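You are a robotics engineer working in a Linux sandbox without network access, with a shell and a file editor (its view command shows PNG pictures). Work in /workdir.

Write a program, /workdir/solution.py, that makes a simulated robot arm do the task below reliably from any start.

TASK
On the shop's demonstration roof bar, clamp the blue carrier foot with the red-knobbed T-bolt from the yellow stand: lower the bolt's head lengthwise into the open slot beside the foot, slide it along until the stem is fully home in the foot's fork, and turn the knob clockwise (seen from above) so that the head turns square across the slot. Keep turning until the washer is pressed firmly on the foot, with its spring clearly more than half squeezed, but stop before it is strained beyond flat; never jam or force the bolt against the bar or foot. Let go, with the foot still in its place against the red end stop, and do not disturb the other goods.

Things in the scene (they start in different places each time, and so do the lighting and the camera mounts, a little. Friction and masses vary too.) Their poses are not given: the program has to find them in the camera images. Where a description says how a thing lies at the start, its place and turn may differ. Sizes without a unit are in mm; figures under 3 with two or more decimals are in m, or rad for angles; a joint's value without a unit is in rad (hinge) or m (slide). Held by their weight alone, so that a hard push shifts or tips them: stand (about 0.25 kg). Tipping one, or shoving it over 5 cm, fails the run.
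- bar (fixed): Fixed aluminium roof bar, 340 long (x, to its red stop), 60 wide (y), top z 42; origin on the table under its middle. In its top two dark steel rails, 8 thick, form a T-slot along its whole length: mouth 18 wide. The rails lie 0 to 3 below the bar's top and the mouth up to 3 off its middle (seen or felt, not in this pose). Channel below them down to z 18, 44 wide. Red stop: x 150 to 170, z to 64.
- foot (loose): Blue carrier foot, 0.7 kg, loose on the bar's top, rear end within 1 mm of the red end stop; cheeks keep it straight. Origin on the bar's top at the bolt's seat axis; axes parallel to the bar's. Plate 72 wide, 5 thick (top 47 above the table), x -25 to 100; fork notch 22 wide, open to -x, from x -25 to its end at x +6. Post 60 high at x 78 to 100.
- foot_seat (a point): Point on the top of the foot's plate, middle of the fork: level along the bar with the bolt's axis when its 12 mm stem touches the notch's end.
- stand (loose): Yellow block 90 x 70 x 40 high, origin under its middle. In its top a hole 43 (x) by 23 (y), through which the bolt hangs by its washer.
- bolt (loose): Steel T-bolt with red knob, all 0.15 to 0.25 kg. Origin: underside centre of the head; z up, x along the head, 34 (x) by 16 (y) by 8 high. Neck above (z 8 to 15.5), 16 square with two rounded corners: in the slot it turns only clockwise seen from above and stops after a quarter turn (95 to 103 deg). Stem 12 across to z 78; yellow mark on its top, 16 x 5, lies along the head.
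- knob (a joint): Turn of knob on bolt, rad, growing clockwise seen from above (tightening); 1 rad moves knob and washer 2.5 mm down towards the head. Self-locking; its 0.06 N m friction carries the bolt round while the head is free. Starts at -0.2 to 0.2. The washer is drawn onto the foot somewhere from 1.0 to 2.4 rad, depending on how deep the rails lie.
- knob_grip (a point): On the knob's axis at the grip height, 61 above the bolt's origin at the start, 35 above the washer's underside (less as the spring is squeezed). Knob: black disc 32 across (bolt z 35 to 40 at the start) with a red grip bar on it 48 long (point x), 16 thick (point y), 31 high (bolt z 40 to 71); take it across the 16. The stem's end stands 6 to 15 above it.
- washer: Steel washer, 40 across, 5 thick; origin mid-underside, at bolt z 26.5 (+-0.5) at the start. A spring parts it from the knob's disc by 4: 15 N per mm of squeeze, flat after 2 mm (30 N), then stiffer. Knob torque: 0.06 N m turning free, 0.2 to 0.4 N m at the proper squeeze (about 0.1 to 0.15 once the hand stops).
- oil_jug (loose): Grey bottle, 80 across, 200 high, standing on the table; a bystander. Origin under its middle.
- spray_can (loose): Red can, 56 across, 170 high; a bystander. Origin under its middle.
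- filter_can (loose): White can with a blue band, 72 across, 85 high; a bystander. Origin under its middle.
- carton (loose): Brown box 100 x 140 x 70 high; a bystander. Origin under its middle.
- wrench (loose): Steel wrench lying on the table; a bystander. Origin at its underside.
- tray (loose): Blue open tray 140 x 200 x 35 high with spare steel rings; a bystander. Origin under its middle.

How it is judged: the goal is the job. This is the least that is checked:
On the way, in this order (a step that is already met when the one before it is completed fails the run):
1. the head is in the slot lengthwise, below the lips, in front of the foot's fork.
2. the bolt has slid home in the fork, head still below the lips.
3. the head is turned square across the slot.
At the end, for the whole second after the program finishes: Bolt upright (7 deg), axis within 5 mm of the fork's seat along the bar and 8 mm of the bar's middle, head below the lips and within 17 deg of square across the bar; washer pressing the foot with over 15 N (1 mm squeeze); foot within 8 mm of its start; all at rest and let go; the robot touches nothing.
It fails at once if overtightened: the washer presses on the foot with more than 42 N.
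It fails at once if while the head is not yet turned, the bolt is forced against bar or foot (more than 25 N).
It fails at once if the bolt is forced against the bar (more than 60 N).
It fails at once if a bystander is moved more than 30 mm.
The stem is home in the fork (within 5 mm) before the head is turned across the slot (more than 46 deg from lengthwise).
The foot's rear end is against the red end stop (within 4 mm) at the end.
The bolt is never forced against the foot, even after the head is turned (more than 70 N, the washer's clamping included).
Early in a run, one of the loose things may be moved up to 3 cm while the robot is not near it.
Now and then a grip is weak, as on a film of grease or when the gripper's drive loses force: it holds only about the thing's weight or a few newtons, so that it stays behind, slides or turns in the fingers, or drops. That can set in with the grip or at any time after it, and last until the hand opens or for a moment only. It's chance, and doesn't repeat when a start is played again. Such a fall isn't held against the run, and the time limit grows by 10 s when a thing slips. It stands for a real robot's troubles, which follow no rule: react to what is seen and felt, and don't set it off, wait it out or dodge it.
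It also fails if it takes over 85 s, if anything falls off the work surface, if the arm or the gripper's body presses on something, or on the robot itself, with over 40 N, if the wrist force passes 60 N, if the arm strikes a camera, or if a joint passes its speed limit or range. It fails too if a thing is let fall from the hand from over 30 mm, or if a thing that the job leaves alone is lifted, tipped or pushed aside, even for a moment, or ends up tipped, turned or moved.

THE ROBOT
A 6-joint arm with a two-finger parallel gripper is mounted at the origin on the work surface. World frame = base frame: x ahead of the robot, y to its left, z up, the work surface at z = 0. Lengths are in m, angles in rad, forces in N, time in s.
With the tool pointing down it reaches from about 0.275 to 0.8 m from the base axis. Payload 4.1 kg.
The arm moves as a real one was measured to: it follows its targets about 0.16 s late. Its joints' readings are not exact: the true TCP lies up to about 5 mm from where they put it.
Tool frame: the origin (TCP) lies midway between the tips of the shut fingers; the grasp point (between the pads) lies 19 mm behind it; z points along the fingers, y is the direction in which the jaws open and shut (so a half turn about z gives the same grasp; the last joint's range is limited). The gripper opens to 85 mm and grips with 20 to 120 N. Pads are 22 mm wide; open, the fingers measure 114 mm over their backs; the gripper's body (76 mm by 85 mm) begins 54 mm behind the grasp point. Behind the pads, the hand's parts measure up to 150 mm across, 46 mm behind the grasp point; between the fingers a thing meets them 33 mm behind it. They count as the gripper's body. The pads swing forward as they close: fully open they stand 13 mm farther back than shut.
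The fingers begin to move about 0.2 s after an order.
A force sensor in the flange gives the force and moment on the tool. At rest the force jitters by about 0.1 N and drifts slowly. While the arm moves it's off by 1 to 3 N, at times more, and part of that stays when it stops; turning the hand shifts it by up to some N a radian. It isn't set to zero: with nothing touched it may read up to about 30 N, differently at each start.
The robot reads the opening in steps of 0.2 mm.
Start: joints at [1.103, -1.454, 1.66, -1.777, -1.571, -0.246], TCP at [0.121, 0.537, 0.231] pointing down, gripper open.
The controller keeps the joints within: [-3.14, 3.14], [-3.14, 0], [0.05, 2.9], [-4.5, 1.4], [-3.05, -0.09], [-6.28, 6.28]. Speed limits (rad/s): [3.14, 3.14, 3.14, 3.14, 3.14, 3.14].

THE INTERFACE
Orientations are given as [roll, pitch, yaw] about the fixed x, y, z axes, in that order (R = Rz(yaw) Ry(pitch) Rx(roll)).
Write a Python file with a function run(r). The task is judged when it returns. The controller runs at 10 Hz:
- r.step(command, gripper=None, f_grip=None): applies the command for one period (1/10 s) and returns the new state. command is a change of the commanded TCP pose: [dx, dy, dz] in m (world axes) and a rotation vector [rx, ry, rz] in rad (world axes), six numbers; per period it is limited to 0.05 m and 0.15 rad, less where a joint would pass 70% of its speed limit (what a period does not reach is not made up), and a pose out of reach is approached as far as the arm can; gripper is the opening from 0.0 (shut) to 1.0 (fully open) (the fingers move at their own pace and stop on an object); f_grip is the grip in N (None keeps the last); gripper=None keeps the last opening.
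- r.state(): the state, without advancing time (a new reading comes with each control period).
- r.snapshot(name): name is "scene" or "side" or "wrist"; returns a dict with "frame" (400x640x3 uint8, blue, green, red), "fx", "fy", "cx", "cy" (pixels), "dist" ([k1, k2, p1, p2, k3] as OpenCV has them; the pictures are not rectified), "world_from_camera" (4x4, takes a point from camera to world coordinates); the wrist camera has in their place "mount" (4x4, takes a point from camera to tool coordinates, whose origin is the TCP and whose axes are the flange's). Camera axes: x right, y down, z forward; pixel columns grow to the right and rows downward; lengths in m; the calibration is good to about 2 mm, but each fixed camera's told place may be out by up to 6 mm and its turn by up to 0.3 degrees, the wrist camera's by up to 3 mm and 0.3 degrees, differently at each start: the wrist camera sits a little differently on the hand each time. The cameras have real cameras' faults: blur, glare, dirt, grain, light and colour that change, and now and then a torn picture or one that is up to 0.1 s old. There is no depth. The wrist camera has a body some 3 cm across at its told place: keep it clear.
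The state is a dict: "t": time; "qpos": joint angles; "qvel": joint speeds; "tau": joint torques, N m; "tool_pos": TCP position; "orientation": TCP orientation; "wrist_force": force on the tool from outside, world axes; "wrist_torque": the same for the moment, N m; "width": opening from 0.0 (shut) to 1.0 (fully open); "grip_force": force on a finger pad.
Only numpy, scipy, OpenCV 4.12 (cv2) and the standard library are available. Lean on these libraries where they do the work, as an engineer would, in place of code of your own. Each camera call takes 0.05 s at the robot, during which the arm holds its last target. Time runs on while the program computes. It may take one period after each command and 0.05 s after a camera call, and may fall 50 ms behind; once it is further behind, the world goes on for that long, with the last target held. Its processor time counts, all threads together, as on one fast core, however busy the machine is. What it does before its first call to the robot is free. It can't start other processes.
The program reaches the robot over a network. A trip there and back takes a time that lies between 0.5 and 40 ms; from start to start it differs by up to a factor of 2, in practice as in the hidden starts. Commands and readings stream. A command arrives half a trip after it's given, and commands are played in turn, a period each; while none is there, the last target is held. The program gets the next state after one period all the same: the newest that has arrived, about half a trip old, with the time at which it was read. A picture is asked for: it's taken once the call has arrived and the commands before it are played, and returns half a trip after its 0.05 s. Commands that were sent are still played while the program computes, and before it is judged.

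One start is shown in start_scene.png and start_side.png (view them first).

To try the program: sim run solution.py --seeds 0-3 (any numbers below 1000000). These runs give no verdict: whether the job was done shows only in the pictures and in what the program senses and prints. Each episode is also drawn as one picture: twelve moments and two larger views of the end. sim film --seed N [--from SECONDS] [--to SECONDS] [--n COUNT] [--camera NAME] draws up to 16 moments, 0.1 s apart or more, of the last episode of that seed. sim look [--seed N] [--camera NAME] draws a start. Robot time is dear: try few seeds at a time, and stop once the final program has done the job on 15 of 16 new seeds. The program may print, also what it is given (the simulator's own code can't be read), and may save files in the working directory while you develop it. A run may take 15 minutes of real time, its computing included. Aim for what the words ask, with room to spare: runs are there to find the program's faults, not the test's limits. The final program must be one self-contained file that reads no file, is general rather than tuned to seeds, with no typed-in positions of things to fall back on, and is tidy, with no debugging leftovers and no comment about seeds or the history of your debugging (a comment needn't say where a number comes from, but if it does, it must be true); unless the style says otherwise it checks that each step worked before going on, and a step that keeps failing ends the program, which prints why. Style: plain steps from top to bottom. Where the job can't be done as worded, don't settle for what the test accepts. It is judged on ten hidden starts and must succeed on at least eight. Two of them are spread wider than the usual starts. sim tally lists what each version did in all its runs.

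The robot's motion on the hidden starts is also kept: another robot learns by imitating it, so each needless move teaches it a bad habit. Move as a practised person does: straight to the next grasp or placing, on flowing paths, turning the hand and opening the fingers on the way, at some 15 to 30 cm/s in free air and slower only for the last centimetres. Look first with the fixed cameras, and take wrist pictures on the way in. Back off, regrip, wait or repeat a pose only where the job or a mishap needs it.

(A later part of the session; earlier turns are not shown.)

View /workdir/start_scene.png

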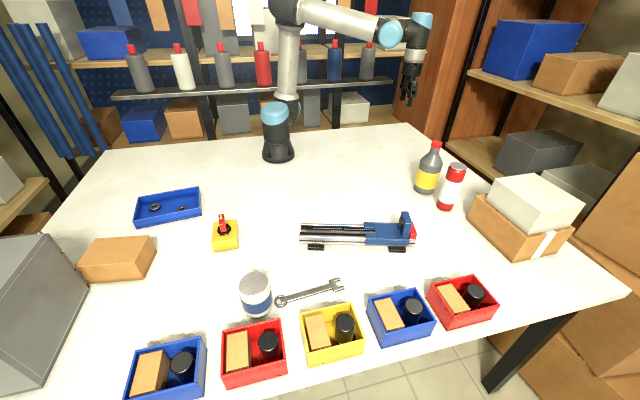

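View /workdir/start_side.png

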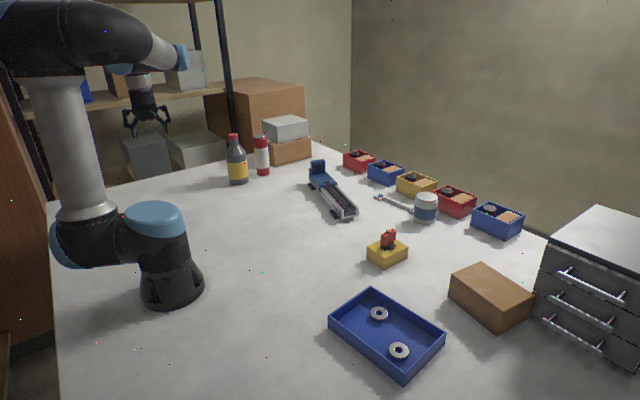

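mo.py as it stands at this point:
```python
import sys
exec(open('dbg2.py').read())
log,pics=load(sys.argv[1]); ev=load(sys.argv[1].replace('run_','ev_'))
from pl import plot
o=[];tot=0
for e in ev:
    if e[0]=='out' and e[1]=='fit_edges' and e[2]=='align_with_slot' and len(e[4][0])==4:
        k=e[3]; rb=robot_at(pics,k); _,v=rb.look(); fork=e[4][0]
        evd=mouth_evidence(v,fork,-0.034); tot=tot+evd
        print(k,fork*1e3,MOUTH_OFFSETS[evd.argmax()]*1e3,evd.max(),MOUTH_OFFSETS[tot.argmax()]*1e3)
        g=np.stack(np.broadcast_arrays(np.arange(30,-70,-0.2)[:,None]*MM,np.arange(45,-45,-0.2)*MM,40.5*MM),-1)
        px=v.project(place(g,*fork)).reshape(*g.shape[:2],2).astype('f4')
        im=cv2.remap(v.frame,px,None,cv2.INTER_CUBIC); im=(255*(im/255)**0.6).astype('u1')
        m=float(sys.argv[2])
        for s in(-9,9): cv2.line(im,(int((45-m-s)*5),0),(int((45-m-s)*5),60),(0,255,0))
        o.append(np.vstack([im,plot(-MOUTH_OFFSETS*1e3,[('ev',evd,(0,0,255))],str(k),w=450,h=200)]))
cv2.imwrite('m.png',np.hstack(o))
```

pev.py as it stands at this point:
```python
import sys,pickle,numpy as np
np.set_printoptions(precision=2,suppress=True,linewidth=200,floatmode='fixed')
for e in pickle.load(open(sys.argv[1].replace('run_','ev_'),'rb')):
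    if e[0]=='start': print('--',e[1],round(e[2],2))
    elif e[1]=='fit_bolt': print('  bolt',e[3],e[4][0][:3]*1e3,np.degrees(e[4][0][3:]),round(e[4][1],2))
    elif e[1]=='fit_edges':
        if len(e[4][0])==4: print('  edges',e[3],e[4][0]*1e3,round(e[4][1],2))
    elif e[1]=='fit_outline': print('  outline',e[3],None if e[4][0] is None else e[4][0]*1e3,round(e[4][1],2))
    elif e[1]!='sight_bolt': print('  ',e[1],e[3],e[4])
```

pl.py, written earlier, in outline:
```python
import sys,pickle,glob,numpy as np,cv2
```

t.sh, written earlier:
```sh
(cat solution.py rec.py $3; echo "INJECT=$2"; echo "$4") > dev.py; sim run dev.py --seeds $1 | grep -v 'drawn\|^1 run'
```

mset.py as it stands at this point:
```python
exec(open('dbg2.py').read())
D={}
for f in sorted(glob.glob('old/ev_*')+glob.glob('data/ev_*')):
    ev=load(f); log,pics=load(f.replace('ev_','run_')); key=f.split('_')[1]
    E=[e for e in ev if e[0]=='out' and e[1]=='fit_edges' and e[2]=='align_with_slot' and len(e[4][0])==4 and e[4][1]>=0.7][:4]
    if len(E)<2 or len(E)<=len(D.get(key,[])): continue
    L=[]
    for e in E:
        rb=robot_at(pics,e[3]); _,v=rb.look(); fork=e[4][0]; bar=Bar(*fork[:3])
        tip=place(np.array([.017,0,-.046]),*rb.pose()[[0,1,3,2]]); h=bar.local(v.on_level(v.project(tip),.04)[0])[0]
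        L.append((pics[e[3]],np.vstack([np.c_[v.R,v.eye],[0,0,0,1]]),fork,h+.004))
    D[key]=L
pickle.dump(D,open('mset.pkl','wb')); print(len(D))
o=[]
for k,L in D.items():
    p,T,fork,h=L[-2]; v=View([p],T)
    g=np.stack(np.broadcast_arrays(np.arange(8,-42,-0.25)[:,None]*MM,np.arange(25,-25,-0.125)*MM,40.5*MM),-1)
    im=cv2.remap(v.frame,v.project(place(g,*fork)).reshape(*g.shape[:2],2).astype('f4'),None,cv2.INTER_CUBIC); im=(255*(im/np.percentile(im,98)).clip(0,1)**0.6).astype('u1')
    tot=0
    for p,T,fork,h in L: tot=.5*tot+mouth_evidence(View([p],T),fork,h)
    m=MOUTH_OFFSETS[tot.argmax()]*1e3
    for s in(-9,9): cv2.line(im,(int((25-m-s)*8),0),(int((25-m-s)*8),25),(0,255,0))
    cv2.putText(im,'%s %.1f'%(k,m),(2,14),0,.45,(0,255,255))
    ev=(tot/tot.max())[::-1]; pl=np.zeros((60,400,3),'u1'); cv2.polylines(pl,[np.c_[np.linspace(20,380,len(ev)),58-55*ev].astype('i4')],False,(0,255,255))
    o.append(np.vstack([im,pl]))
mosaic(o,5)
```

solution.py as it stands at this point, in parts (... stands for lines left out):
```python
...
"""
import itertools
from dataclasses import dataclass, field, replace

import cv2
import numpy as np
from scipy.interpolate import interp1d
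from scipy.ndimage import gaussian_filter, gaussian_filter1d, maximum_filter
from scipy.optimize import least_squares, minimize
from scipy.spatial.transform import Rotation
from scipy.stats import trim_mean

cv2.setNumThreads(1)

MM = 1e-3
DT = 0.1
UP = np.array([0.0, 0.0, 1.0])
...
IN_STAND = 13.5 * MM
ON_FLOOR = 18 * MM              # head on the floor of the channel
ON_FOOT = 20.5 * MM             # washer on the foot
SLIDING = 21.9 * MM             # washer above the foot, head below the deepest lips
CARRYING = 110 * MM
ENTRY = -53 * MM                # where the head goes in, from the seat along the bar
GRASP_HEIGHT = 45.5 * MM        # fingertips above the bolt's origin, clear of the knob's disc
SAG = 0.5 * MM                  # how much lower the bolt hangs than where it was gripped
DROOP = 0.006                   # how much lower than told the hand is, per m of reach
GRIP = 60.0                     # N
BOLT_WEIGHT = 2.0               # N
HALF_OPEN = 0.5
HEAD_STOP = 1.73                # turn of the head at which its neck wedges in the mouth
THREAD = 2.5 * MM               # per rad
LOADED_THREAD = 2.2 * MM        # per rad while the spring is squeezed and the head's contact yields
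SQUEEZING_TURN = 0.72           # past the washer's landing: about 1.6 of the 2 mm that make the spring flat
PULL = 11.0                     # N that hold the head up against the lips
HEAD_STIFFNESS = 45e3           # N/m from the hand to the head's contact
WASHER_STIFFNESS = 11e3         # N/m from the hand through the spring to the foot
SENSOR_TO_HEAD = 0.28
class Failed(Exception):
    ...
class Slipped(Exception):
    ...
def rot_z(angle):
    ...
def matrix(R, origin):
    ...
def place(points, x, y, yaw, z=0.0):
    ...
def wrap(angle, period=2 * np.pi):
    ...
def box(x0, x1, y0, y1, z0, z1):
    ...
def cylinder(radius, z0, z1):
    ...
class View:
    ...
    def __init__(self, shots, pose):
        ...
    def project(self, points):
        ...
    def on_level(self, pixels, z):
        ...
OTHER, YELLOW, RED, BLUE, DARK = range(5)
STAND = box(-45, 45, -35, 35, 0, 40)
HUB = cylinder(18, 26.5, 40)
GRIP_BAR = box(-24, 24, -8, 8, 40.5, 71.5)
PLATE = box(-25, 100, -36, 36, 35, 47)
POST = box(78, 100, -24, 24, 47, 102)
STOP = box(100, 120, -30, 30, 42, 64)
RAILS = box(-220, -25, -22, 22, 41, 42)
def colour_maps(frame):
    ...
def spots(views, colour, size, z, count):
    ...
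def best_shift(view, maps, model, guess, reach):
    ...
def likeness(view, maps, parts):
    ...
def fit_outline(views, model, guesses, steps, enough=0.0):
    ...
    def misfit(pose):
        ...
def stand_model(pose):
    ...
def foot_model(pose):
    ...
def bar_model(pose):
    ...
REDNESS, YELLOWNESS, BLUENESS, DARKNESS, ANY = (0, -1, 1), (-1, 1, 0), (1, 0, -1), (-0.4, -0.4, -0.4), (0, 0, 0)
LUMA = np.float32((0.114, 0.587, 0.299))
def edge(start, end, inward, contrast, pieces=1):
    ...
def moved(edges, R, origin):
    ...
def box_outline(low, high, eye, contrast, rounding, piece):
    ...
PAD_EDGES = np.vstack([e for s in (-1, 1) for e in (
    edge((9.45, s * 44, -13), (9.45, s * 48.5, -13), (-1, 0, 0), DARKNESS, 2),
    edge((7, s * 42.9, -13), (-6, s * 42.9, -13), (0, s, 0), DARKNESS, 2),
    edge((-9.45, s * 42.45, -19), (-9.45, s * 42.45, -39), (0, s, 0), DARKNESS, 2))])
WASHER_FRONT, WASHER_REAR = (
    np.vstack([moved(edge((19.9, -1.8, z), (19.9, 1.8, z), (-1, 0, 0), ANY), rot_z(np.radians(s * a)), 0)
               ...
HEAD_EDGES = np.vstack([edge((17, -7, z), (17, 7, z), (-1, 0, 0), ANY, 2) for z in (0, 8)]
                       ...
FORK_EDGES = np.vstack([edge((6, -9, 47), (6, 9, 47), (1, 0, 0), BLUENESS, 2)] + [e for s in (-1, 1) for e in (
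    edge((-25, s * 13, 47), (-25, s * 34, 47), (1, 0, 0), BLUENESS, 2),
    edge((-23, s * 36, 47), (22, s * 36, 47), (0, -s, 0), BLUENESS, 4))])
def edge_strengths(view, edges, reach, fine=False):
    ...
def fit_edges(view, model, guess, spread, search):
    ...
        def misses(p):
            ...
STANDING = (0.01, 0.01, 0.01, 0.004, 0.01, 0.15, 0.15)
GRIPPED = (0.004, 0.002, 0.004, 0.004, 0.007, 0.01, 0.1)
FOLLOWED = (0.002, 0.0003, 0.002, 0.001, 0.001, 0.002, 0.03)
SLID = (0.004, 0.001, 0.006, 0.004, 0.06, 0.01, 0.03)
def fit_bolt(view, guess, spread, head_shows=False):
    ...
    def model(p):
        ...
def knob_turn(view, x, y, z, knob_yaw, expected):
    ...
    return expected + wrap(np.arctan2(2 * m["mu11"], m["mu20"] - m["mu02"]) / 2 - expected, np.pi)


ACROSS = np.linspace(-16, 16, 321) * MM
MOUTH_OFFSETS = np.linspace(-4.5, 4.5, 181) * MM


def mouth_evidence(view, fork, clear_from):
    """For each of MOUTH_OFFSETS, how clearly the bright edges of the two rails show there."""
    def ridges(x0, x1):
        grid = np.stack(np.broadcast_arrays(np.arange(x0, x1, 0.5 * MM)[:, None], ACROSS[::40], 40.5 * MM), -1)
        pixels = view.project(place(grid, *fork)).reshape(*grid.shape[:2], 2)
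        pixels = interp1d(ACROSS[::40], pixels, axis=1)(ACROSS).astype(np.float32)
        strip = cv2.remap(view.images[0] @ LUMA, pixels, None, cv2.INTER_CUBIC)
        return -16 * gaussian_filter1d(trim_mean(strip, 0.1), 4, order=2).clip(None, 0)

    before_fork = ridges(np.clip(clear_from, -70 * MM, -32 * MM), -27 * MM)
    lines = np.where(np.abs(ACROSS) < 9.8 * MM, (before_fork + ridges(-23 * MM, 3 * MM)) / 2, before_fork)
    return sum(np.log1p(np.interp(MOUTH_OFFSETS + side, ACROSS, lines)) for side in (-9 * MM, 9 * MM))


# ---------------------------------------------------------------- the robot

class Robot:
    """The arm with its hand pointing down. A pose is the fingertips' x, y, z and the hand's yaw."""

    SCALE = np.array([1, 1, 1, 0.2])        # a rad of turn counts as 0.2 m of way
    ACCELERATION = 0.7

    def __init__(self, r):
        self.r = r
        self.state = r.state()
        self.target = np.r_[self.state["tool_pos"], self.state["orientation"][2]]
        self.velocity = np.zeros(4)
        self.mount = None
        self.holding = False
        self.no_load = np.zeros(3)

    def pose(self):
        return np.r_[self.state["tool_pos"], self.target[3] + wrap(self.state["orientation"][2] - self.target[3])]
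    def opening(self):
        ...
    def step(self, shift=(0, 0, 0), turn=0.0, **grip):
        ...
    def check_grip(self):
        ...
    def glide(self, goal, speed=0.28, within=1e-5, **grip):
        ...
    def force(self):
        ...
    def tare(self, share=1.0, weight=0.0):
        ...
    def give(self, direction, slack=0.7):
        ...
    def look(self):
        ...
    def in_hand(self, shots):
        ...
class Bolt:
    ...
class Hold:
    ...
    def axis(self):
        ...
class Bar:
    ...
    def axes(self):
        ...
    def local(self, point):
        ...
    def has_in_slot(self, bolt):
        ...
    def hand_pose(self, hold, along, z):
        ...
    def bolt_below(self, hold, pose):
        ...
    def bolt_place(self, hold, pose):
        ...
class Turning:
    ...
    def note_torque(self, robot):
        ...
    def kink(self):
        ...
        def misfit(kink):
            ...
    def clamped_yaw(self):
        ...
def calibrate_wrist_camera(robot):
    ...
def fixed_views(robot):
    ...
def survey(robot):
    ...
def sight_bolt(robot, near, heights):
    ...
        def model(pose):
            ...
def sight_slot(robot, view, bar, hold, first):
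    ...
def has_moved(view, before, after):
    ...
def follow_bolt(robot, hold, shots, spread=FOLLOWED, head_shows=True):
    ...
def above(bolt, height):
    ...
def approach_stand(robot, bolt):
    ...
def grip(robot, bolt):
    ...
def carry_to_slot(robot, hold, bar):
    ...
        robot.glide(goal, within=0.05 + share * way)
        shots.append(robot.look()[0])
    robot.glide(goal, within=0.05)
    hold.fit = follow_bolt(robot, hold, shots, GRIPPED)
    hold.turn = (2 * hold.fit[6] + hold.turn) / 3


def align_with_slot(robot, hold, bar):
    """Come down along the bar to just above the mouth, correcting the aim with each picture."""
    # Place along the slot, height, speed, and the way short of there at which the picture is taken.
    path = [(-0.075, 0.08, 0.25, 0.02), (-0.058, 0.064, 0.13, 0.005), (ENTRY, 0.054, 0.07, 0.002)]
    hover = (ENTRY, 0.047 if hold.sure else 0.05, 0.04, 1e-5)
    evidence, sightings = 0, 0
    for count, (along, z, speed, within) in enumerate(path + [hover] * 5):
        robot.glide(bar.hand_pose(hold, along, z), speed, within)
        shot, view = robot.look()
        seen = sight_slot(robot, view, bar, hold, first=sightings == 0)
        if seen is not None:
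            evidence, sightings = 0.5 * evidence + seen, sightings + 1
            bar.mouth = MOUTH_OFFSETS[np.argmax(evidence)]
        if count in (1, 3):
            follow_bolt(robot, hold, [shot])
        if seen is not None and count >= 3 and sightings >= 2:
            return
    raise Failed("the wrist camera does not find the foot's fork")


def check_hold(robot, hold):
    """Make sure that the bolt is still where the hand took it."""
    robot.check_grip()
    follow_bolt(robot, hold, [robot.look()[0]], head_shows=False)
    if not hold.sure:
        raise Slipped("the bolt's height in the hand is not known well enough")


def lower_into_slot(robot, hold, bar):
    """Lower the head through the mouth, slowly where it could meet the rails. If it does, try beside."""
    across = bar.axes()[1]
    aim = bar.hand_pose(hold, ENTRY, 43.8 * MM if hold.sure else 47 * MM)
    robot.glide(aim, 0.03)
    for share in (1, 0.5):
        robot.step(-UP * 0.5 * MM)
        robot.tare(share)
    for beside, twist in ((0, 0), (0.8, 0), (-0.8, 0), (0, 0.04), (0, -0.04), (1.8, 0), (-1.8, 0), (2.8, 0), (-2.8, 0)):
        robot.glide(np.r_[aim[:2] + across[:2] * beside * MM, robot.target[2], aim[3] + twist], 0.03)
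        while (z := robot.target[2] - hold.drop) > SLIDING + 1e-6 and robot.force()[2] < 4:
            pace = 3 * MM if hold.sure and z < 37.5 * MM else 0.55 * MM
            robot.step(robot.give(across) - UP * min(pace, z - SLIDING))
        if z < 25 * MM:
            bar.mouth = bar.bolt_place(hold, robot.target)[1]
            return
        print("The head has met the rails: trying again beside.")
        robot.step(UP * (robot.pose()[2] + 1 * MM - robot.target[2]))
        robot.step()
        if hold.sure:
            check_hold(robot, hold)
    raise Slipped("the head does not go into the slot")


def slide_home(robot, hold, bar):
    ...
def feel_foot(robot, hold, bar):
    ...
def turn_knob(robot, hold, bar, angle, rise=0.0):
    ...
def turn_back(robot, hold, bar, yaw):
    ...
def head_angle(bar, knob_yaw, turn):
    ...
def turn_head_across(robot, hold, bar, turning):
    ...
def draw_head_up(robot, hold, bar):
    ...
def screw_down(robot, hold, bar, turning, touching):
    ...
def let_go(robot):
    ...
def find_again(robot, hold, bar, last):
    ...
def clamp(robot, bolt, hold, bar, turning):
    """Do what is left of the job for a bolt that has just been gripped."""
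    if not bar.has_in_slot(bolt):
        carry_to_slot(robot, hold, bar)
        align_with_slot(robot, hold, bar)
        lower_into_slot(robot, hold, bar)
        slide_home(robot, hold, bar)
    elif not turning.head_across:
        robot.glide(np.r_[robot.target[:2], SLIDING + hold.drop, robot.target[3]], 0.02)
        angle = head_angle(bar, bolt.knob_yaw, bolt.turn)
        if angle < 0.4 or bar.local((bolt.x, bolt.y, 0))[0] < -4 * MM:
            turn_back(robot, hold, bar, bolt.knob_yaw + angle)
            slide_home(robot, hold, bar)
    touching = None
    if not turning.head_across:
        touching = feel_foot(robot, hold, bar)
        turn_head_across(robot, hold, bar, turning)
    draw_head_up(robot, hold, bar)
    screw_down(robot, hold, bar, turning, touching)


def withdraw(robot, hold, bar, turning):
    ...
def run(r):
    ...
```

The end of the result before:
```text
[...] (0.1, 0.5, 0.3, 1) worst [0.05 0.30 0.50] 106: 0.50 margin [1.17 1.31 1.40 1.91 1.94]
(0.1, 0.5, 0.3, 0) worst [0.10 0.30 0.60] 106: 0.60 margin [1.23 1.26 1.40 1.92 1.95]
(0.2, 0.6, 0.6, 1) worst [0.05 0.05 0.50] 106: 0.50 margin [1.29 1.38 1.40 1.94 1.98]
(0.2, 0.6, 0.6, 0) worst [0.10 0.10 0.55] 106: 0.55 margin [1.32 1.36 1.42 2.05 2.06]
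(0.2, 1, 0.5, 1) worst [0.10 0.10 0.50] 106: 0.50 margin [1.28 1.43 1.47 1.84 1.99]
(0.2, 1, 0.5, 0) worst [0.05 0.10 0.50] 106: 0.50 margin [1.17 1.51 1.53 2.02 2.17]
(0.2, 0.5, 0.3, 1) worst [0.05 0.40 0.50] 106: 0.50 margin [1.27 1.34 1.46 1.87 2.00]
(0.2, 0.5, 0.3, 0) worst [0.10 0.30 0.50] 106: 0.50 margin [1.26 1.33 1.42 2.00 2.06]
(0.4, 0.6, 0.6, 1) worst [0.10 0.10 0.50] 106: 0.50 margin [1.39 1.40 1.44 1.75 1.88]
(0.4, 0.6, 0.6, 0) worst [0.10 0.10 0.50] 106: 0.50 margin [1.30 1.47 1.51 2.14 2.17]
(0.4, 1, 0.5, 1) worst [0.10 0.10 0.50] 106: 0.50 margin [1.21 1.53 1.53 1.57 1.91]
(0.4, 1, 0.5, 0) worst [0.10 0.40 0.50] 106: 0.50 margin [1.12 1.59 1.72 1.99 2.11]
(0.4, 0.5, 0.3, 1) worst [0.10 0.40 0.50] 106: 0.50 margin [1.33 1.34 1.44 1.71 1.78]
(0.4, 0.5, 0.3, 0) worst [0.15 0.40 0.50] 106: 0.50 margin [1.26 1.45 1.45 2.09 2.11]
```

```bash
cd /workdir && python3 - <<'E'
s=open('solution.py').read()
def rep(a,b):
    global s
    assert s.count(a)==1,(s.count(a),a); s=s.replace(a,b)
a=s.index("def mouth_evidence"); b=s.index("# ---------------------------------------------------------------- the robot")
s=s[:a]+'''def mouth_evidence(view, fork, clear_from):
    """For each of MOUTH_OFFSETS, how clearly the two rails' edges show there: as bright lines, with dark beyond."""
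    def edginess(x0, x1):
        grid = np.stack(np.broadcast_arrays(np.arange(x0, x1, 0.5 * MM)[:, None], ACROSS[::40], 40.5 * MM), -1)
        pixels = view.project(place(grid, *fork)).reshape(*grid.shape[:2], 2)
        pixels = interp1d(ACROSS[::40], pixels, axis=1)(ACROSS).astype(np.float32)
        profile = trim_mean(cv2.remap(view.images[0] @ LUMA, pixels, None, cv2.INTER_CUBIC), 0.1)
        line = -16 * gaussian_filter1d(profile, 4, order=2)
        smooth = gaussian_filter1d(profile, 4)
        fall = smooth - np.interp(ACROSS + np.sign(ACROSS) * 1.2 * MM, ACROSS, smooth)
        return line.clip(0) + 0.3 * fall.clip(0)

    before_fork = edginess(np.clip(clear_from, -70 * MM, -32 * MM), -27 * MM)
    edges = np.where(np.abs(ACROSS) < 9.8 * MM, (before_fork + edginess(-23 * MM, 3 * MM)) / 2, before_fork)
    return sum(np.log1p(np.interp(MOUTH_OFFSETS + side, ACROSS, edges)) for side in (-9 * MM, 9 * MM))


def likely_mouths(evidence):
    """Offsets at which to try the mouth: the likeliest, its neighbours, then the whole range by its evidence."""
    ranked = MOUTH_OFFSETS[np.argsort(-evidence)]
    offsets = [ranked[0], ranked[0] + 0.8 * MM, ranked[0] - 0.8 * MM]
    for offset in ranked:
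        if np.abs(offset - np.array(offsets)).min() > 0.7 * MM:
            offsets.append(offset)
    return offsets


'''+s[b:]
rep('''    """Come down along the bar to just above the mouth, correcting the aim with each picture."""''','''    """Come down along the bar to just above the mouth, aiming anew with each picture. Returns its likely offsets."""''')
rep('''        if seen is not None and count >= 3 and sightings >= 2:
            return
''','''        if seen is not None and count >= 3 and sightings >= 2:
            return likely_mouths(evidence)
''')
rep("def lower_into_slot(robot, hold, bar):","def lower_into_slot(robot, hold, bar, mouths):")
rep('''    aim = bar.hand_pose(hold, ENTRY, 43.8 * MM if hold.sure else 47 * MM)
    robot.glide(aim, 0.03)
''','''    robot.glide(bar.hand_pose(hold, ENTRY, 43.8 * MM if hold.sure else 47 * MM), 0.03)
''')
a=s.index("    for beside, twist in"); b=s.index("        while (z := robot.target[2] - hold.drop)")
s=s[:a]+'''    for mouth in mouths:
        bar.mouth = mouth
        robot.glide(bar.hand_pose(hold, ENTRY, robot.target[2] - hold.drop), 0.02)
'''+s[b:]
rep('''        align_with_slot(robot, hold, bar)
        lower_into_slot(robot, hold, bar)
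''','''        mouths = align_with_slot(robot, hold, bar)
        lower_into_slot(robot, hold, bar, mouths)
''')
open('solution.py','w').write(s)
E
awk 'length>120{print FNR": "length}' solution.py; python3 mset.py; bash t.sh 106 None probe.py; bash t.sh 106 None "" '_me=mouth_evidence
def mouth_evidence(*a): return _me(*a)+6*np.exp(-((MOUTH_OFFSETS+0.0035)/0.0004)**2)'
```

```text
19
seed 106: ran (36.23 s, 0.46 s of it while the program computed)
  peaks (forces smoothed over 0.04 s; joint_speed as a share of its limit): {'wrist_N': 20.03, 'joint_speed': 0.44}
  printed:
    The head has met the rails: trying again beside.
    The head has met the rails: trying again beside.
    The head has met the rails: trying again beside.
    touch err -0.17 mouth 1.10 turn 0.184 axis [-0.61 -0.1   0.  ]
    past kink 0.77 past height 0.66 landings [0.91 0.69 0.69 0.69 0.68 0.68 0.66 0.66 0.66]
    Clamped: the bolt ends -0.3 mm from the seat, its head at 103 deg to the slot, the spring squeezed by about 1.7 mm.
    PROBE knob 93.38 93.33 foot 50.17 49.86  squeeze 1.66
    survey@0.0 approa@0.0 grip@4.5 carry_@5.5 align_@8.0 lower_@9.1 slide_@13.5 feel_f@15.9 turn_h@17.0 draw_h@18.2 screw_@19.4 withdr@22.2
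    data/run_11566718_334.pkl
seed 106: ran (24.45 s, 0.48 s of it while the program computed)
  peaks (forces smoothed over 0.04 s; joint_speed as a share of its limit): {'wrist_N': 13.57, 'joint_speed': 0.44}
  printed:
    The head has met the rails: trying again beside.
    The head has met the rails: trying again beside.
    The head has met the rails: trying again beside.
    touch err -0.13 mouth 1.50 turn 0.183 axis [-0.71 -0.13  0.  ]
    past kink 0.76 past height 0.66 landings [0.9  0.68 0.68 0.68 0.67 0.67 0.65 0.66]
    Clamped: the bolt ends -0.6 mm from the seat, its head at 95 deg to the slot, the spring squeezed by about 1.7 mm.
    survey@0.0 approa@0.0 grip@4.5 carry_@5.5 align_@8.0 lower_@9.2 slide_@13.6 feel_f@15.9 turn_h@17.1 draw_h@18.3 screw_@19.4 withdr@22.1
    data/run_11566718_216.pkl
```

```bash
cd /workdir && python3 mo.py data/run_11566718_334.pkl 1.2; python3 pev.py data/run_11566718_334.pkl | sed -n '/align/,/lower/p'; cat >> mev.py <<'E'
E
cat > mo2.py <<'E'
exec(open('dbg2.py').read())
from pl import plot
import sys
o=[]
for f in sys.argv[1:]:
  log,pics=load(f); ev=load(f.replace('run_','ev_'));tot=0
  for e in ev:
    if e[0]=='out' and e[1]=='fit_edges' and e[2]=='align_with_slot' and len(e[4][0])==4:
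        rb=robot_at(pics,e[3]); _,v=rb.look(); fork=e[4][0]; bar=Bar(*fork[:3])
        tip=place(np.array([.017,0,-.046]),*rb.pose()[[0,1,3,2]]); h=bar.local(v.on_level(v.project(tip),.04)[0])[0]+.004
        E=mouth_evidence(v,fork,h); tot=.5*tot+E; print(e[3],h,MOUTH_OFFSETS[E.argmax()],MOUTH_OFFSETS[tot.argmax()])
        def prof(x0,x1):
            g=np.stack(np.broadcast_arrays(np.arange(x0,x1,.5*MM)[:,None],ACROSS,40.5*MM),-1)
            return cv2.remap(v.images[0]@LUMA,v.project(place(g,*fork)).reshape(*g.shape[:2],2).astype('f4'),None,cv2.INTER_CUBIC).mean(0)
        o.append(np.vstack([plot(ACROSS*1e3/4,[('front',prof(np.clip(h,-.07,-.032),-.027),(0,0,255)),('in',prof(-.023,.003),(255,0,0))],'y/4',w=480,h=250),plot(MOUTH_OFFSETS*1e3/2,[('E',E,(0,0,255)),('tot',tot,(0,0,0))],'m/2',w=480,h=200)]))
mosaic(o,4,'m2.png')
E
python3 mo2.py data/run_11566718_334.pkl old/run_11566718_157.pkl
```

View /workdir/m2.png

```text
9 [ 665.14  227.67 1438.87    3.43] 0.8500000000000006 4.20331163190336 0.8500000000000006
10 [ 665.08  227.63 1434.83    3.67] 1.7000000000000002 4.877840859049631 1.4000000000000004
11 [ 664.97  227.12 1432.62    3.83] 1.2000000000000002 4.8472484398195235 1.2000000000000002
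12 [ 664.98  227.27 1431.95    3.38] -3.3 4.98581503008215 1.1500000000000004
-- align_with_slot 7.96
  outline 9 [ 664.83  227.02 1445.99] 0.59
  edges 9 [ 665.14  227.67 1438.87    3.43] 0.93
  edges 10 [ 665.08  227.63 1434.83    3.67] 1.0
  bolt 10 [  0.02   0.02 -45.27] [ 0.15 -0.27  0.18 10.28] 0.9
  edges 11 [ 664.97  227.12 1432.62    3.83] 1.0
  edges 12 [ 664.98  227.27 1431.95    3.38] 1.0
  bolt 12 [  0.52   0.01 -44.14] [ 0.15 -0.25  0.16 11.00] 0.93
-- lower_into_slot 9.12
9 -0.10919254264277144 0.001 0.001
10 -0.06361159589122398 0.00175 0.0014000000000000004
11 -0.04391628586841399 0.0011500000000000004 0.0012000000000000001
12 -0.03644201724261839 -0.0033 -0.0033
9 -0.1092240568558318 0.0009000000000000004 0.0009000000000000004
10 -0.06367937574791695 0.0017000000000000001 0.0015500000000000008
11 -0.044081391180755006 0.0015 0.0015
12 -0.036415162252173075 0.0015 0.0015
```

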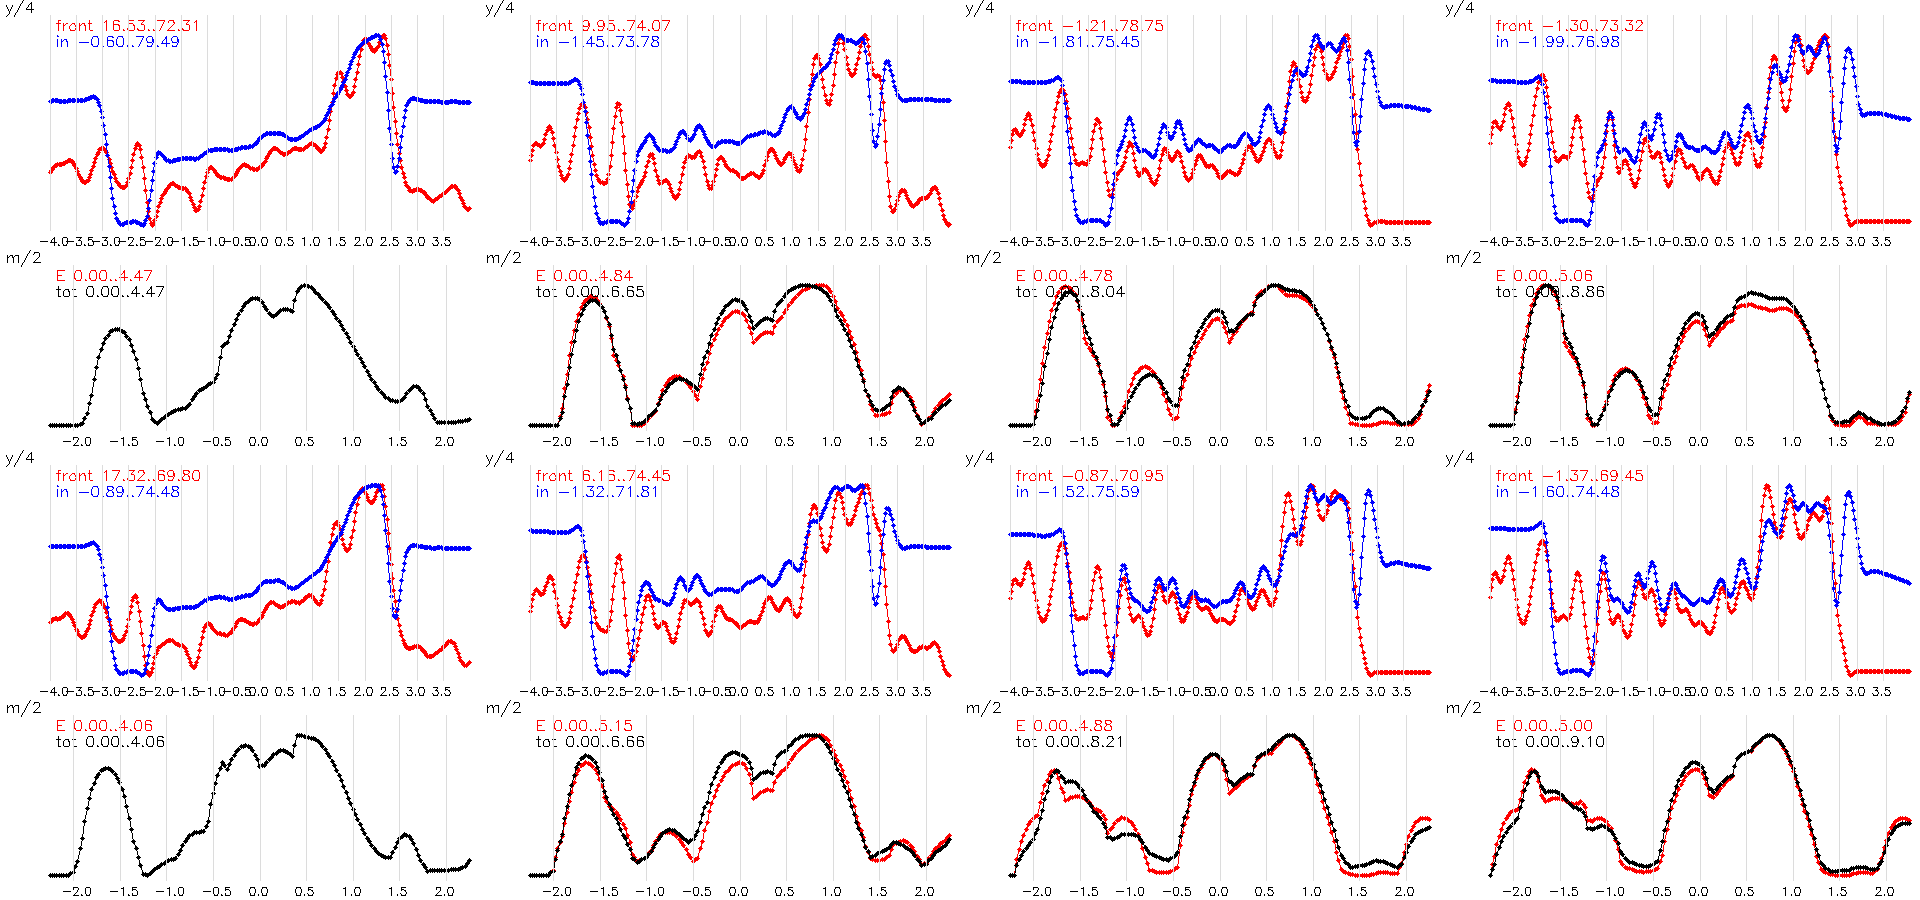

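```bash
cd /workdir && sed -i "s/key=f.split('_')\[1\]/key=f.split('_')[1]; key=key+f[-7:-4] if key=='11566718' else key/" mset.py && python3 mset.py && python3 - <<'E'
s=open('/workdir/mev.py').read()
s=s[:s.index('def ev(')]+'''
from scipy.ndimage import uniform_filter1d
def ev(pr,lam,w,off,mode):
    def cue(p):
        r=-16*gaussian_filter1d(p,4,order=2).clip(None,0)
        if lam==0: return r
        q=uniform_filter1d(p,int(w*10)|1)
        inner,outer=(np.interp(ACROSS+np.sign(ACROSS)*d*MM,ACROSS,q) for d in(off-w/2,off+w/2))
        f=inner-outer
        if mode==0: return r+lam*f.clip(0)
        if mode==1: return (r+lam*f).clip(0)
        if mode==2: return r+lam*30*(f/(inner+outer+10)).clip(0)*2
    a,b=cue(pr[0]),cue(pr[1])
    lines=np.where(np.abs(ACROSS)<9.8*MM,(a+b)/2,a)
    return sum(np.log1p(np.interp(MOUTH_OFFSETS+s,ACROSS,lines)) for s in(-9*MM,9*MM))
def tot(k,*a):
    t=0
    for pr in P[k]: t=.5*t+ev(pr,*a)
    return t
TR={k:1.3 if k.startswith('11566718') else MOUTH_OFFSETS[tot(k,0,0,0,1).argmax()]*1e3 for k in P}
for a in [(l,w,o,m) for m in(0,1,2) for l in(.3,.6) for w in(1.2,2,3) for o in(.5,)]:
    e=[];m=[]
    for k in P:
        t=tot(k,*a); e.append(MOUTH_OFFSETS[t.argmax()]*1e3-TR[k]); near=np.abs(MOUTH_OFFSETS*1e3-TR[k])<0.8; far=np.abs(MOUTH_OFFSETS*1e3-TR[k])>1.6
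        m.append(t[near].max()/t[far].max())
    e=np.array(e); print(a,'worst',np.sort(np.abs(e))[-4:],'margin',np.sort(m)[:6],list(P)[np.argmin(m)])
'''
open('/workdir/mev.py','w').write(s)
E
python3 mev.py
```

```text
21
(0.3, 1.2, 0.5, 0) worst [0.10 0.20 0.20 4.60] margin [0.96 1.35 1.39 1.44 1.51 1.83] 11566718334
(0.3, 2, 0.5, 0) worst [0.10 0.30 0.30 0.50] margin [1.09 1.44 1.48 1.50 1.64 1.71] 11566718334
(0.3, 3, 0.5, 0) worst [0.10 0.30 0.30 0.65] margin [1.18 1.41 1.42 1.43 1.46 1.62] 11566718334
(0.6, 1.2, 0.5, 0) worst [0.10 0.20 0.20 0.50] margin [1.09 1.42 1.43 1.45 1.56 1.59] 11566718334
(0.6, 2, 0.5, 0) worst [0.10 0.15 0.20 0.30] margin [1.27 1.47 1.48 1.51 1.55 1.64] 11566718334
(0.6, 3, 0.5, 0) worst [0.10 0.30 0.30 0.60] margin [1.15 1.33 1.36 1.36 1.38 1.42] 11965065
(0.3, 1.2, 0.5, 1) worst [0.10 0.20 0.20 4.60] margin [1.00 1.43 1.44 1.48 1.60 1.79] 11566718334
(0.3, 2, 0.5, 1) worst [0.20 0.20 0.30 0.30] margin [1.31 1.50 1.54 1.54 1.54 1.75] 11566718334
(0.3, 3, 0.5, 1) worst [0.20 0.30 0.30 0.65] margin [1.39 1.41 1.44 1.49 1.50 1.50] 11696202
(0.6, 1.2, 0.5, 1) worst [0.20 0.20 0.30 0.50] margin [1.16 1.43 1.47 1.52 1.56 1.68] 11566718334
(0.6, 2, 0.5, 1) worst [0.20 0.20 0.20 0.30] margin [1.14 1.57 1.58 1.60 1.62 1.64] 11696202
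(0.6, 3, 0.5, 1) worst [0.30 0.30 0.60 7.30] margin [0.96 1.14 1.33 1.34 1.35 1.42] 11696202
(0.3, 1.2, 0.5, 2) worst [0.10 0.30 0.30 0.50] margin [1.08 1.28 1.50 1.54 1.73 1.75] 11566718334
(0.3, 2, 0.5, 2) worst [0.10 0.30 0.30 0.50] margin [1.16 1.37 1.44 1.65 1.67 1.70] 11566718334
(0.3, 3, 0.5, 2) worst [0.10 0.30 0.30 0.70] margin [1.21 1.30 1.39 1.42 1.47 1.48] 11566718334
(0.6, 1.2, 0.5, 2) worst [0.10 0.30 0.30 0.40] margin [1.21 1.22 1.57 1.59 1.62 1.62] 11651603
(0.6, 2, 0.5, 2) worst [0.15 0.30 0.30 0.40] margin [1.20 1.34 1.35 1.36 1.55 1.57] 11761306
(0.6, 3, 0.5, 2) worst [0.10 0.30 0.30 0.60] margin [1.16 1.22 1.22 1.25 1.27 1.30] 11965065
```

```bash
cd /workdir && python3 - <<'E'
s=open('solution.py').read()
def rep(a,b):
    global s
    assert s.count(a)==1,(s.count(a),a); s=s.replace(a,b)
rep('''        smooth = gaussian_filter1d(profile, 4)
        fall = smooth - np.interp(ACROSS + np.sign(ACROSS) * 1.2 * MM, ACROSS, smooth)
        return line.clip(0) + 0.3 * fall.clip(0)
''','''        smooth = uniform_filter1d(profile, 25)
        inner, outer = (np.interp(ACROSS + np.sign(ACROSS) * out * MM, ACROSS, smooth) for out in (-0.75, 1.75))
        return (line.clip(0) + 0.3 * (inner - outer)).clip(0)
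''')
rep("gaussian_filter1d, maximum_filter","gaussian_filter1d, maximum_filter, uniform_filter1d")
open('solution.py','w').write(s)
E
python3 mo2.py data/run_11566718_334.pkl old/run_11566718_157.pkl; md5sum solution.py; sim run solution.py --seeds 106,112-114 | grep -v 'printed'
```

```text
9 -0.10919254264277144 0.001 0.001
10 -0.06361159589122398 0.0016000000000000005 0.0015
11 -0.04391628586841399 0.0011000000000000005 0.0012000000000000001
12 -0.03644201724261839 0.002 0.0019000000000000004
9 -0.1092240568558318 0.0011000000000000005 0.0011000000000000005
10 -0.06367937574791695 0.0017000000000000001 0.0016000000000000005
11 -0.044081391180755006 0.0016000000000000005 0.0016000000000000005
12 -0.036415162252173075 0.0016000000000000005 0.0016000000000000005
cbd362669d58add80a7b7a1afa5cd055  solution.py
seed 106: ran (21.85 s, 0.24 s of it while the program computed)
  peaks (forces smoothed over 0.04 s; joint_speed as a share of its limit): {'wrist_N': 13.68, 'joint_speed': 0.44}
    Clamped: the bolt ends -0.2 mm from the seat, its head at 98 deg to the slot, the spring squeezed by about 1.7 mm.
seed 112: ran (21.4 s, 0.2 s of it while the program computed)
  peaks (forces smoothed over 0.04 s; joint_speed as a share of its limit): {'wrist_N': 18.53, 'joint_speed': 0.44}
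    Clamped: the bolt ends 1.1 mm from the seat, its head at 102 deg to the slot, the spring squeezed by about 1.7 mm.
seed 113: ran (21.04 s, 0.35 s of it while the program computed)
  peaks (forces smoothed over 0.04 s; joint_speed as a share of its limit): {'wrist_N': 14.14, 'joint_speed': 0.44}
    Clamped: the bolt ends -0.2 mm from the seat, its head at 103 deg to the slot, the spring squeezed by about 1.4 mm.
seed 114: ran (20.07 s, 0.28 s of it while the program computed)
  peaks (forces smoothed over 0.04 s; joint_speed as a share of its limit): {'wrist_N': 13.33, 'joint_speed': 0.44}
    Clamped: the bolt ends 1.1 mm from the seat, its head at 100 deg to the slot, the spring squeezed by about 1.3 mm.
seed 106 drawn, picture: /workdir/pics/film_92_106.png
seed 112 drawn, picture: /workdir/pics/film_92_112.png
seed 113 drawn, picture: /workdir/pics/film_92_113.png
seed 114 drawn, picture: /workdir/pics/film_92_114.png
4 run
```

```bash
cd /workdir && sim run solution.py --seeds 115-118 | grep -v 'printed\|drawn'; sim run solution.py --seeds 119-122 | grep -v 'printed\|drawn'
```

```text
seed 115: ran (21.68 s, 0.4 s of it while the program computed)
  peaks (forces smoothed over 0.04 s; joint_speed as a share of its limit): {'wrist_N': 12.91, 'joint_speed': 0.44}
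    Clamped: the bolt ends -0.3 mm from the seat, its head at 101 deg to the slot, the spring squeezed by about 1.5 mm.
seed 116: ran (19.91 s, 0.22 s of it while the program computed)
  peaks (forces smoothed over 0.04 s; joint_speed as a share of its limit): {'wrist_N': 15.19, 'joint_speed': 0.44}
    Clamped: the bolt ends -0.5 mm from the seat, its head at 100 deg to the slot, the spring squeezed by about 1.4 mm.
seed 117: ran (20.24 s, 0.33 s of it while the program computed)
  peaks (forces smoothed over 0.04 s; joint_speed as a share of its limit): {'wrist_N': 13.66, 'joint_speed': 0.44}
    Clamped: the bolt ends -0.0 mm from the seat, its head at 104 deg to the slot, the spring squeezed by about 1.5 mm.
seed 118: ran (21.74 s, 0.33 s of it while the program computed)
  peaks (forces smoothed over 0.04 s; joint_speed as a share of its limit): {'wrist_N': 16.21, 'joint_speed': 0.44}
    Clamped: the bolt ends 2.5 mm from the seat, its head at 98 deg to the slot, the spring squeezed by about 1.7 mm.
4 run
seed 119: ran (19.3 s, 0.29 s of it while the program computed)
  peaks (forces smoothed over 0.04 s; joint_speed as a share of its limit): {'wrist_N': 14.51, 'joint_speed': 0.44}
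    Clamped: the bolt ends 0.3 mm from the seat, its head at 97 deg to the slot, the spring squeezed by about 1.4 mm.
seed 120: ran (22.13 s, 0.42 s of it while the program computed)
  peaks (forces smoothed over 0.04 s; joint_speed as a share of its limit): {'wrist_N': 14.61, 'joint_speed': 0.44}
    Clamped: the bolt ends -0.6 mm from the seat, its head at 99 deg to the slot, the spring squeezed by about 1.5 mm.
seed 121: ran (21.23 s, 0.53 s of it while the program computed)
  peaks (forces smoothed over 0.04 s; joint_speed as a share of its limit): {'wrist_N': 13.57, 'joint_speed': 0.44}
    Clamped: the bolt ends 0.2 mm from the seat, its head at 100 deg to the slot, the spring squeezed by about 1.7 mm.
seed 122: ran (21.24 s, 0.44 s of it while the program computed)
  peaks (forces smoothed over 0.04 s; joint_speed as a share of its limit): {'wrist_N': 14.05, 'joint_speed': 0.44}
    Clamped: the bolt ends 1.3 mm from the seat, its head at 100 deg to the slot, the spring squeezed by about 1.6 mm.
4 run
```

```bash
cd /workdir && sim run solution.py --seeds 123-127 | grep -v 'printed\|drawn'; sim tally | tail -8; python3 - <<'E'
import cv2,glob,numpy as np
o=[]
for s in range(112,128):
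    im=cv2.imread(sorted(glob.glob('/workdir/pics/film_*_%d.png'%s))[-1])[675:,:600]; im=cv2.resize(im,(480,360)); cv2.putText(im,str(s),(400,30),0,.9,(0,255,0),2); o.append(im)
cv2.imwrite('/workdir/m.png',np.vstack([np.hstack(o[i:i+4]) for i in range(0,16,4)]))
E
```

View /workdir/m.png

```text
seed 123: ran (20.42 s, 0.53 s of it while the program computed)
  peaks (forces smoothed over 0.04 s; joint_speed as a share of its limit): {'wrist_N': 12.69, 'joint_speed': 0.44}
    Clamped: the bolt ends 0.2 mm from the seat, its head at 100 deg to the slot, the spring squeezed by about 1.5 mm.
seed 124: ran (20.35 s, 0.67 s of it while the program computed)
  peaks (forces smoothed over 0.04 s; joint_speed as a share of its limit): {'wrist_N': 14.15, 'joint_speed': 0.44}
    Clamped: the bolt ends 0.6 mm from the seat, its head at 101 deg to the slot, the spring squeezed by about 1.6 mm.
seed 125: ran (19.72 s, 0.53 s of it while the program computed)
  peaks (forces smoothed over 0.04 s; joint_speed as a share of its limit): {'wrist_N': 13.77, 'joint_speed': 0.44}
    Clamped: the bolt ends 0.5 mm from the seat, its head at 104 deg to the slot, the spring squeezed by about 1.4 mm.
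seed 126: ran (21.07 s, 0.56 s of it while the program computed)
  peaks (forces smoothed over 0.04 s; joint_speed as a share of its limit): {'wrist_N': 16.43, 'joint_speed': 0.44}
    Clamped: the bolt ends -0.5 mm from the seat, its head at 101 deg to the slot, the spring squeezed by about 1.4 mm.
seed 127: ran (21.35 s, 0.13 s of it while the program computed)
  peaks (forces smoothed over 0.04 s; joint_speed as a share of its limit): {'wrist_N': 14.03, 'joint_speed': 0.44}
    Clamped: the bolt ends 0.5 mm from the seat, its head at 101 deg to the slot, the spring squeezed by about 1.6 mm.
5 run
version 30, solution.py: 4 runs, on seeds 100-103; peak wrist force 24 N, highest fall 0 mm, largest shift of a thing to be left alone 0 mm
version 31, dev.py: 3 runs, on seeds 101-103; peak wrist force 20 N, highest fall 0 mm, largest shift of a thing to be left alone 0 mm
version 32, solution.py: 8 runs, on seeds 104-111; peak wrist force 16 N, highest fall 0 mm, largest shift of a thing to be left alone 1 mm
version 33, dev.py: 1 runs, on seeds 106; peak wrist force 9 N, highest fall 0 mm, largest shift of a thing to be left alone 0 mm
version 34, dev.py: 8 runs, on seeds 19,21-25,28-29; peak wrist force 4 N, highest fall 0 mm, largest shift of a thing to be left alone 0 mm
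version 35, dev.py: 1 runs, on seeds 106; peak wrist force 20 N, highest fall 0 mm, largest shift of a thing to be left alone 0 mm
version 36, dev.py: 1 runs, on seeds 106; peak wrist force 14 N, highest fall 0 mm, largest shift of a thing to be left alone 0 mm
version 37, solution.py as it stands: 17 runs, on seeds 106,112-127; peak wrist force 18 N, highest fall 0 mm, largest shift of a thing to be left alone 1 mm
```

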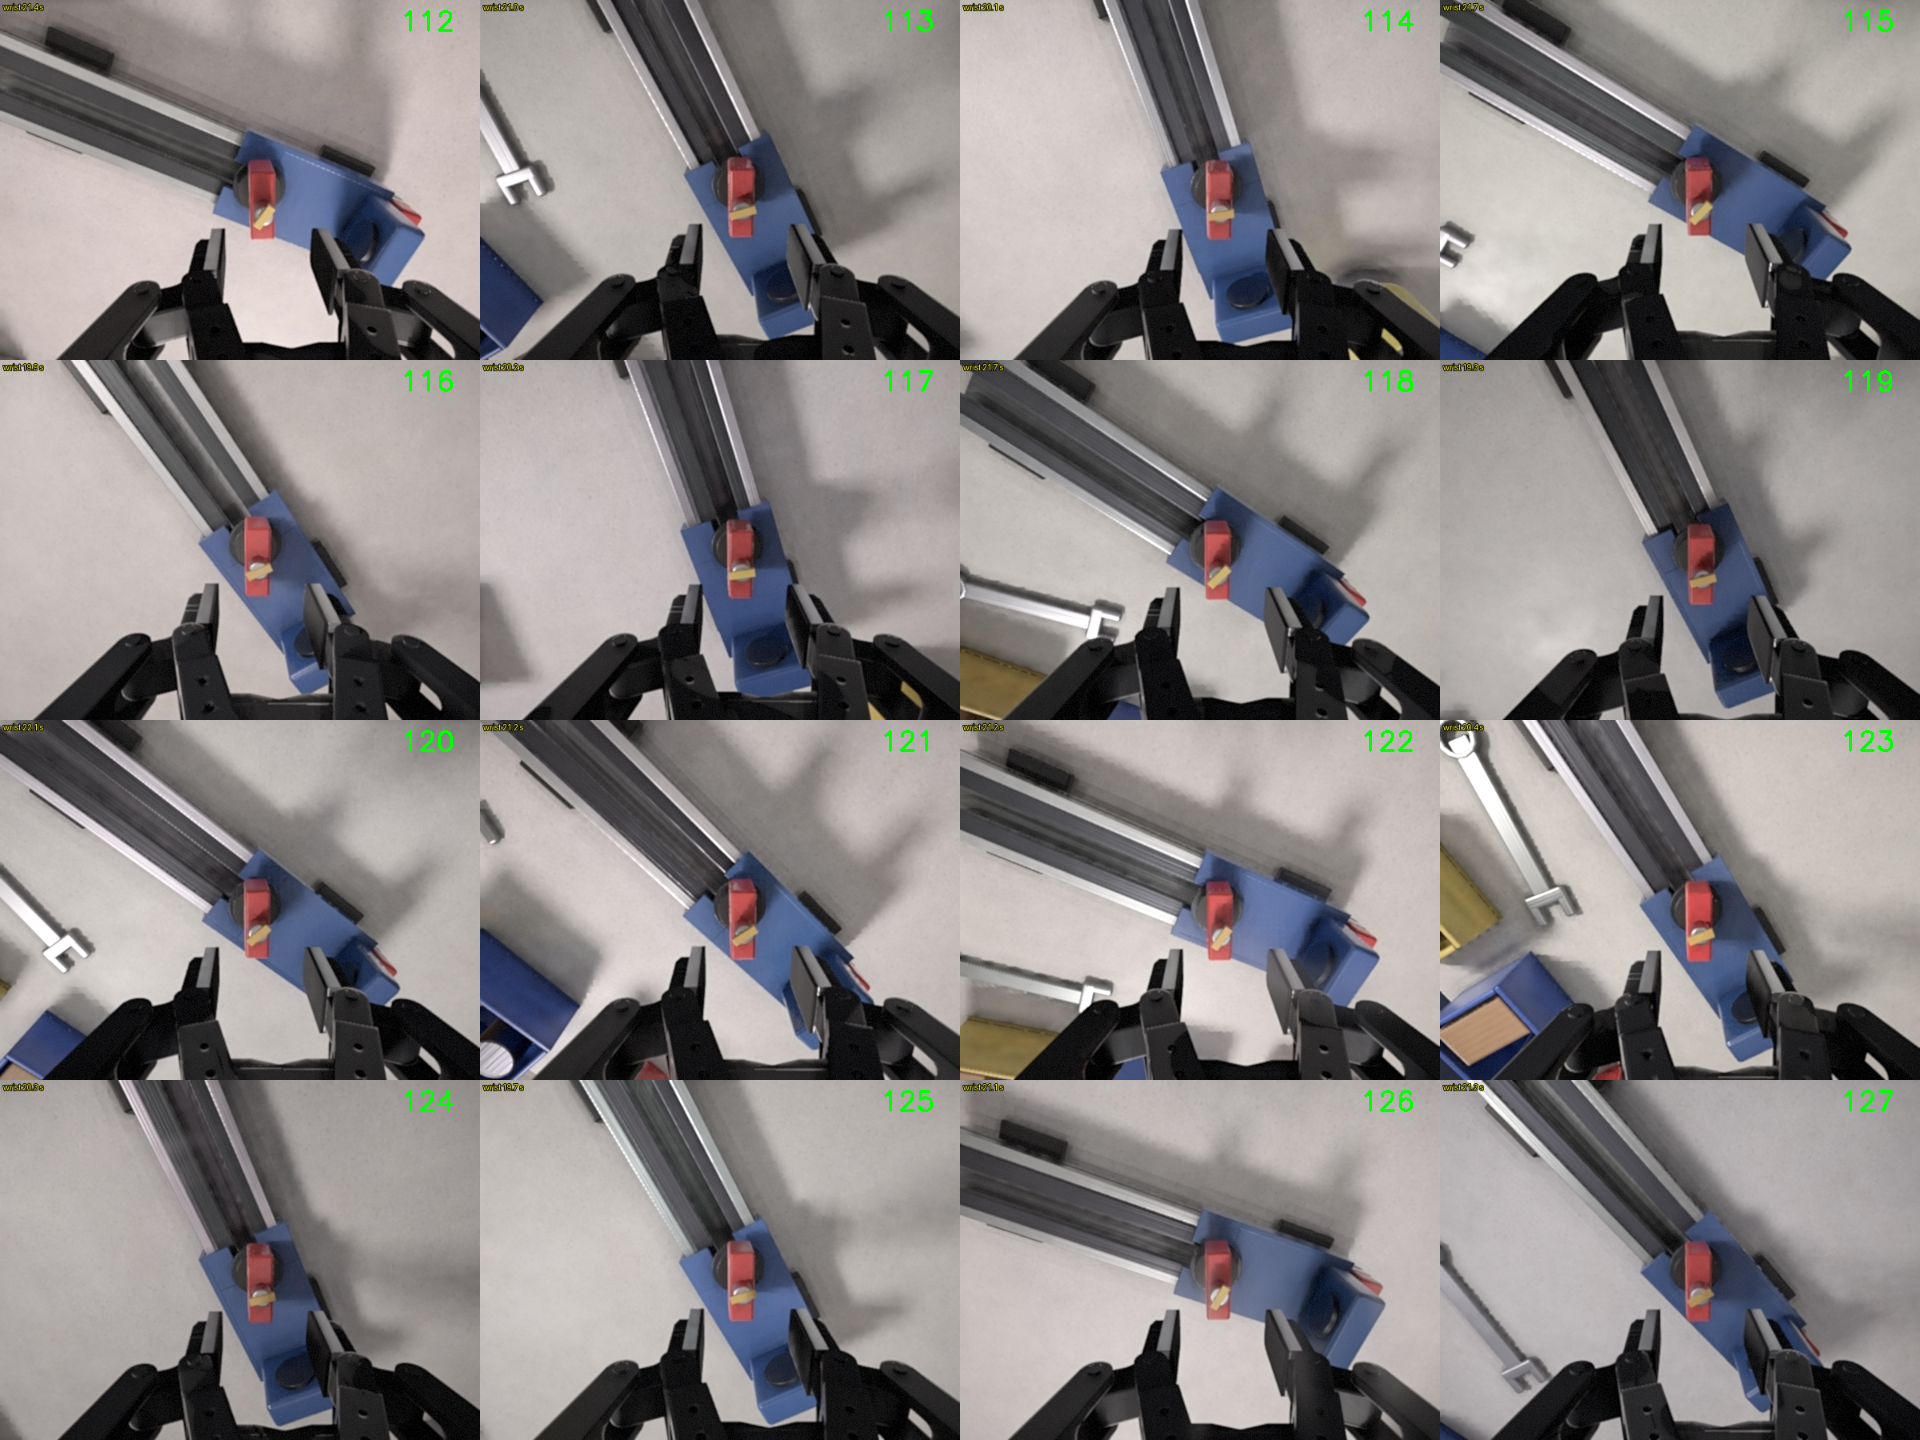

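```bash
cd /workdir && md5sum solution.py; grep -n -i "seed\|pickle\|open(\|debug\|TODO" solution.py; awk 'length>120' solution.py | wc -l; wc -l solution.py; grep -n "^import\|^from" solution.py
```

```text
cbd362669d58add80a7b7a1afa5cd055  solution.py
0
974 solution.py
11:import itertools
12:from dataclasses import dataclass, field, replace
14:import cv2
15:import numpy as np
16:from scipy.interpolate import interp1d
17:from scipy.ndimage import gaussian_filter, gaussian_filter1d, maximum_filter, uniform_filter1d
18:from scipy.optimize import least_squares, minimize
19:from scipy.spatial.transform import Rotation
20:from scipy.stats import trim_mean
```

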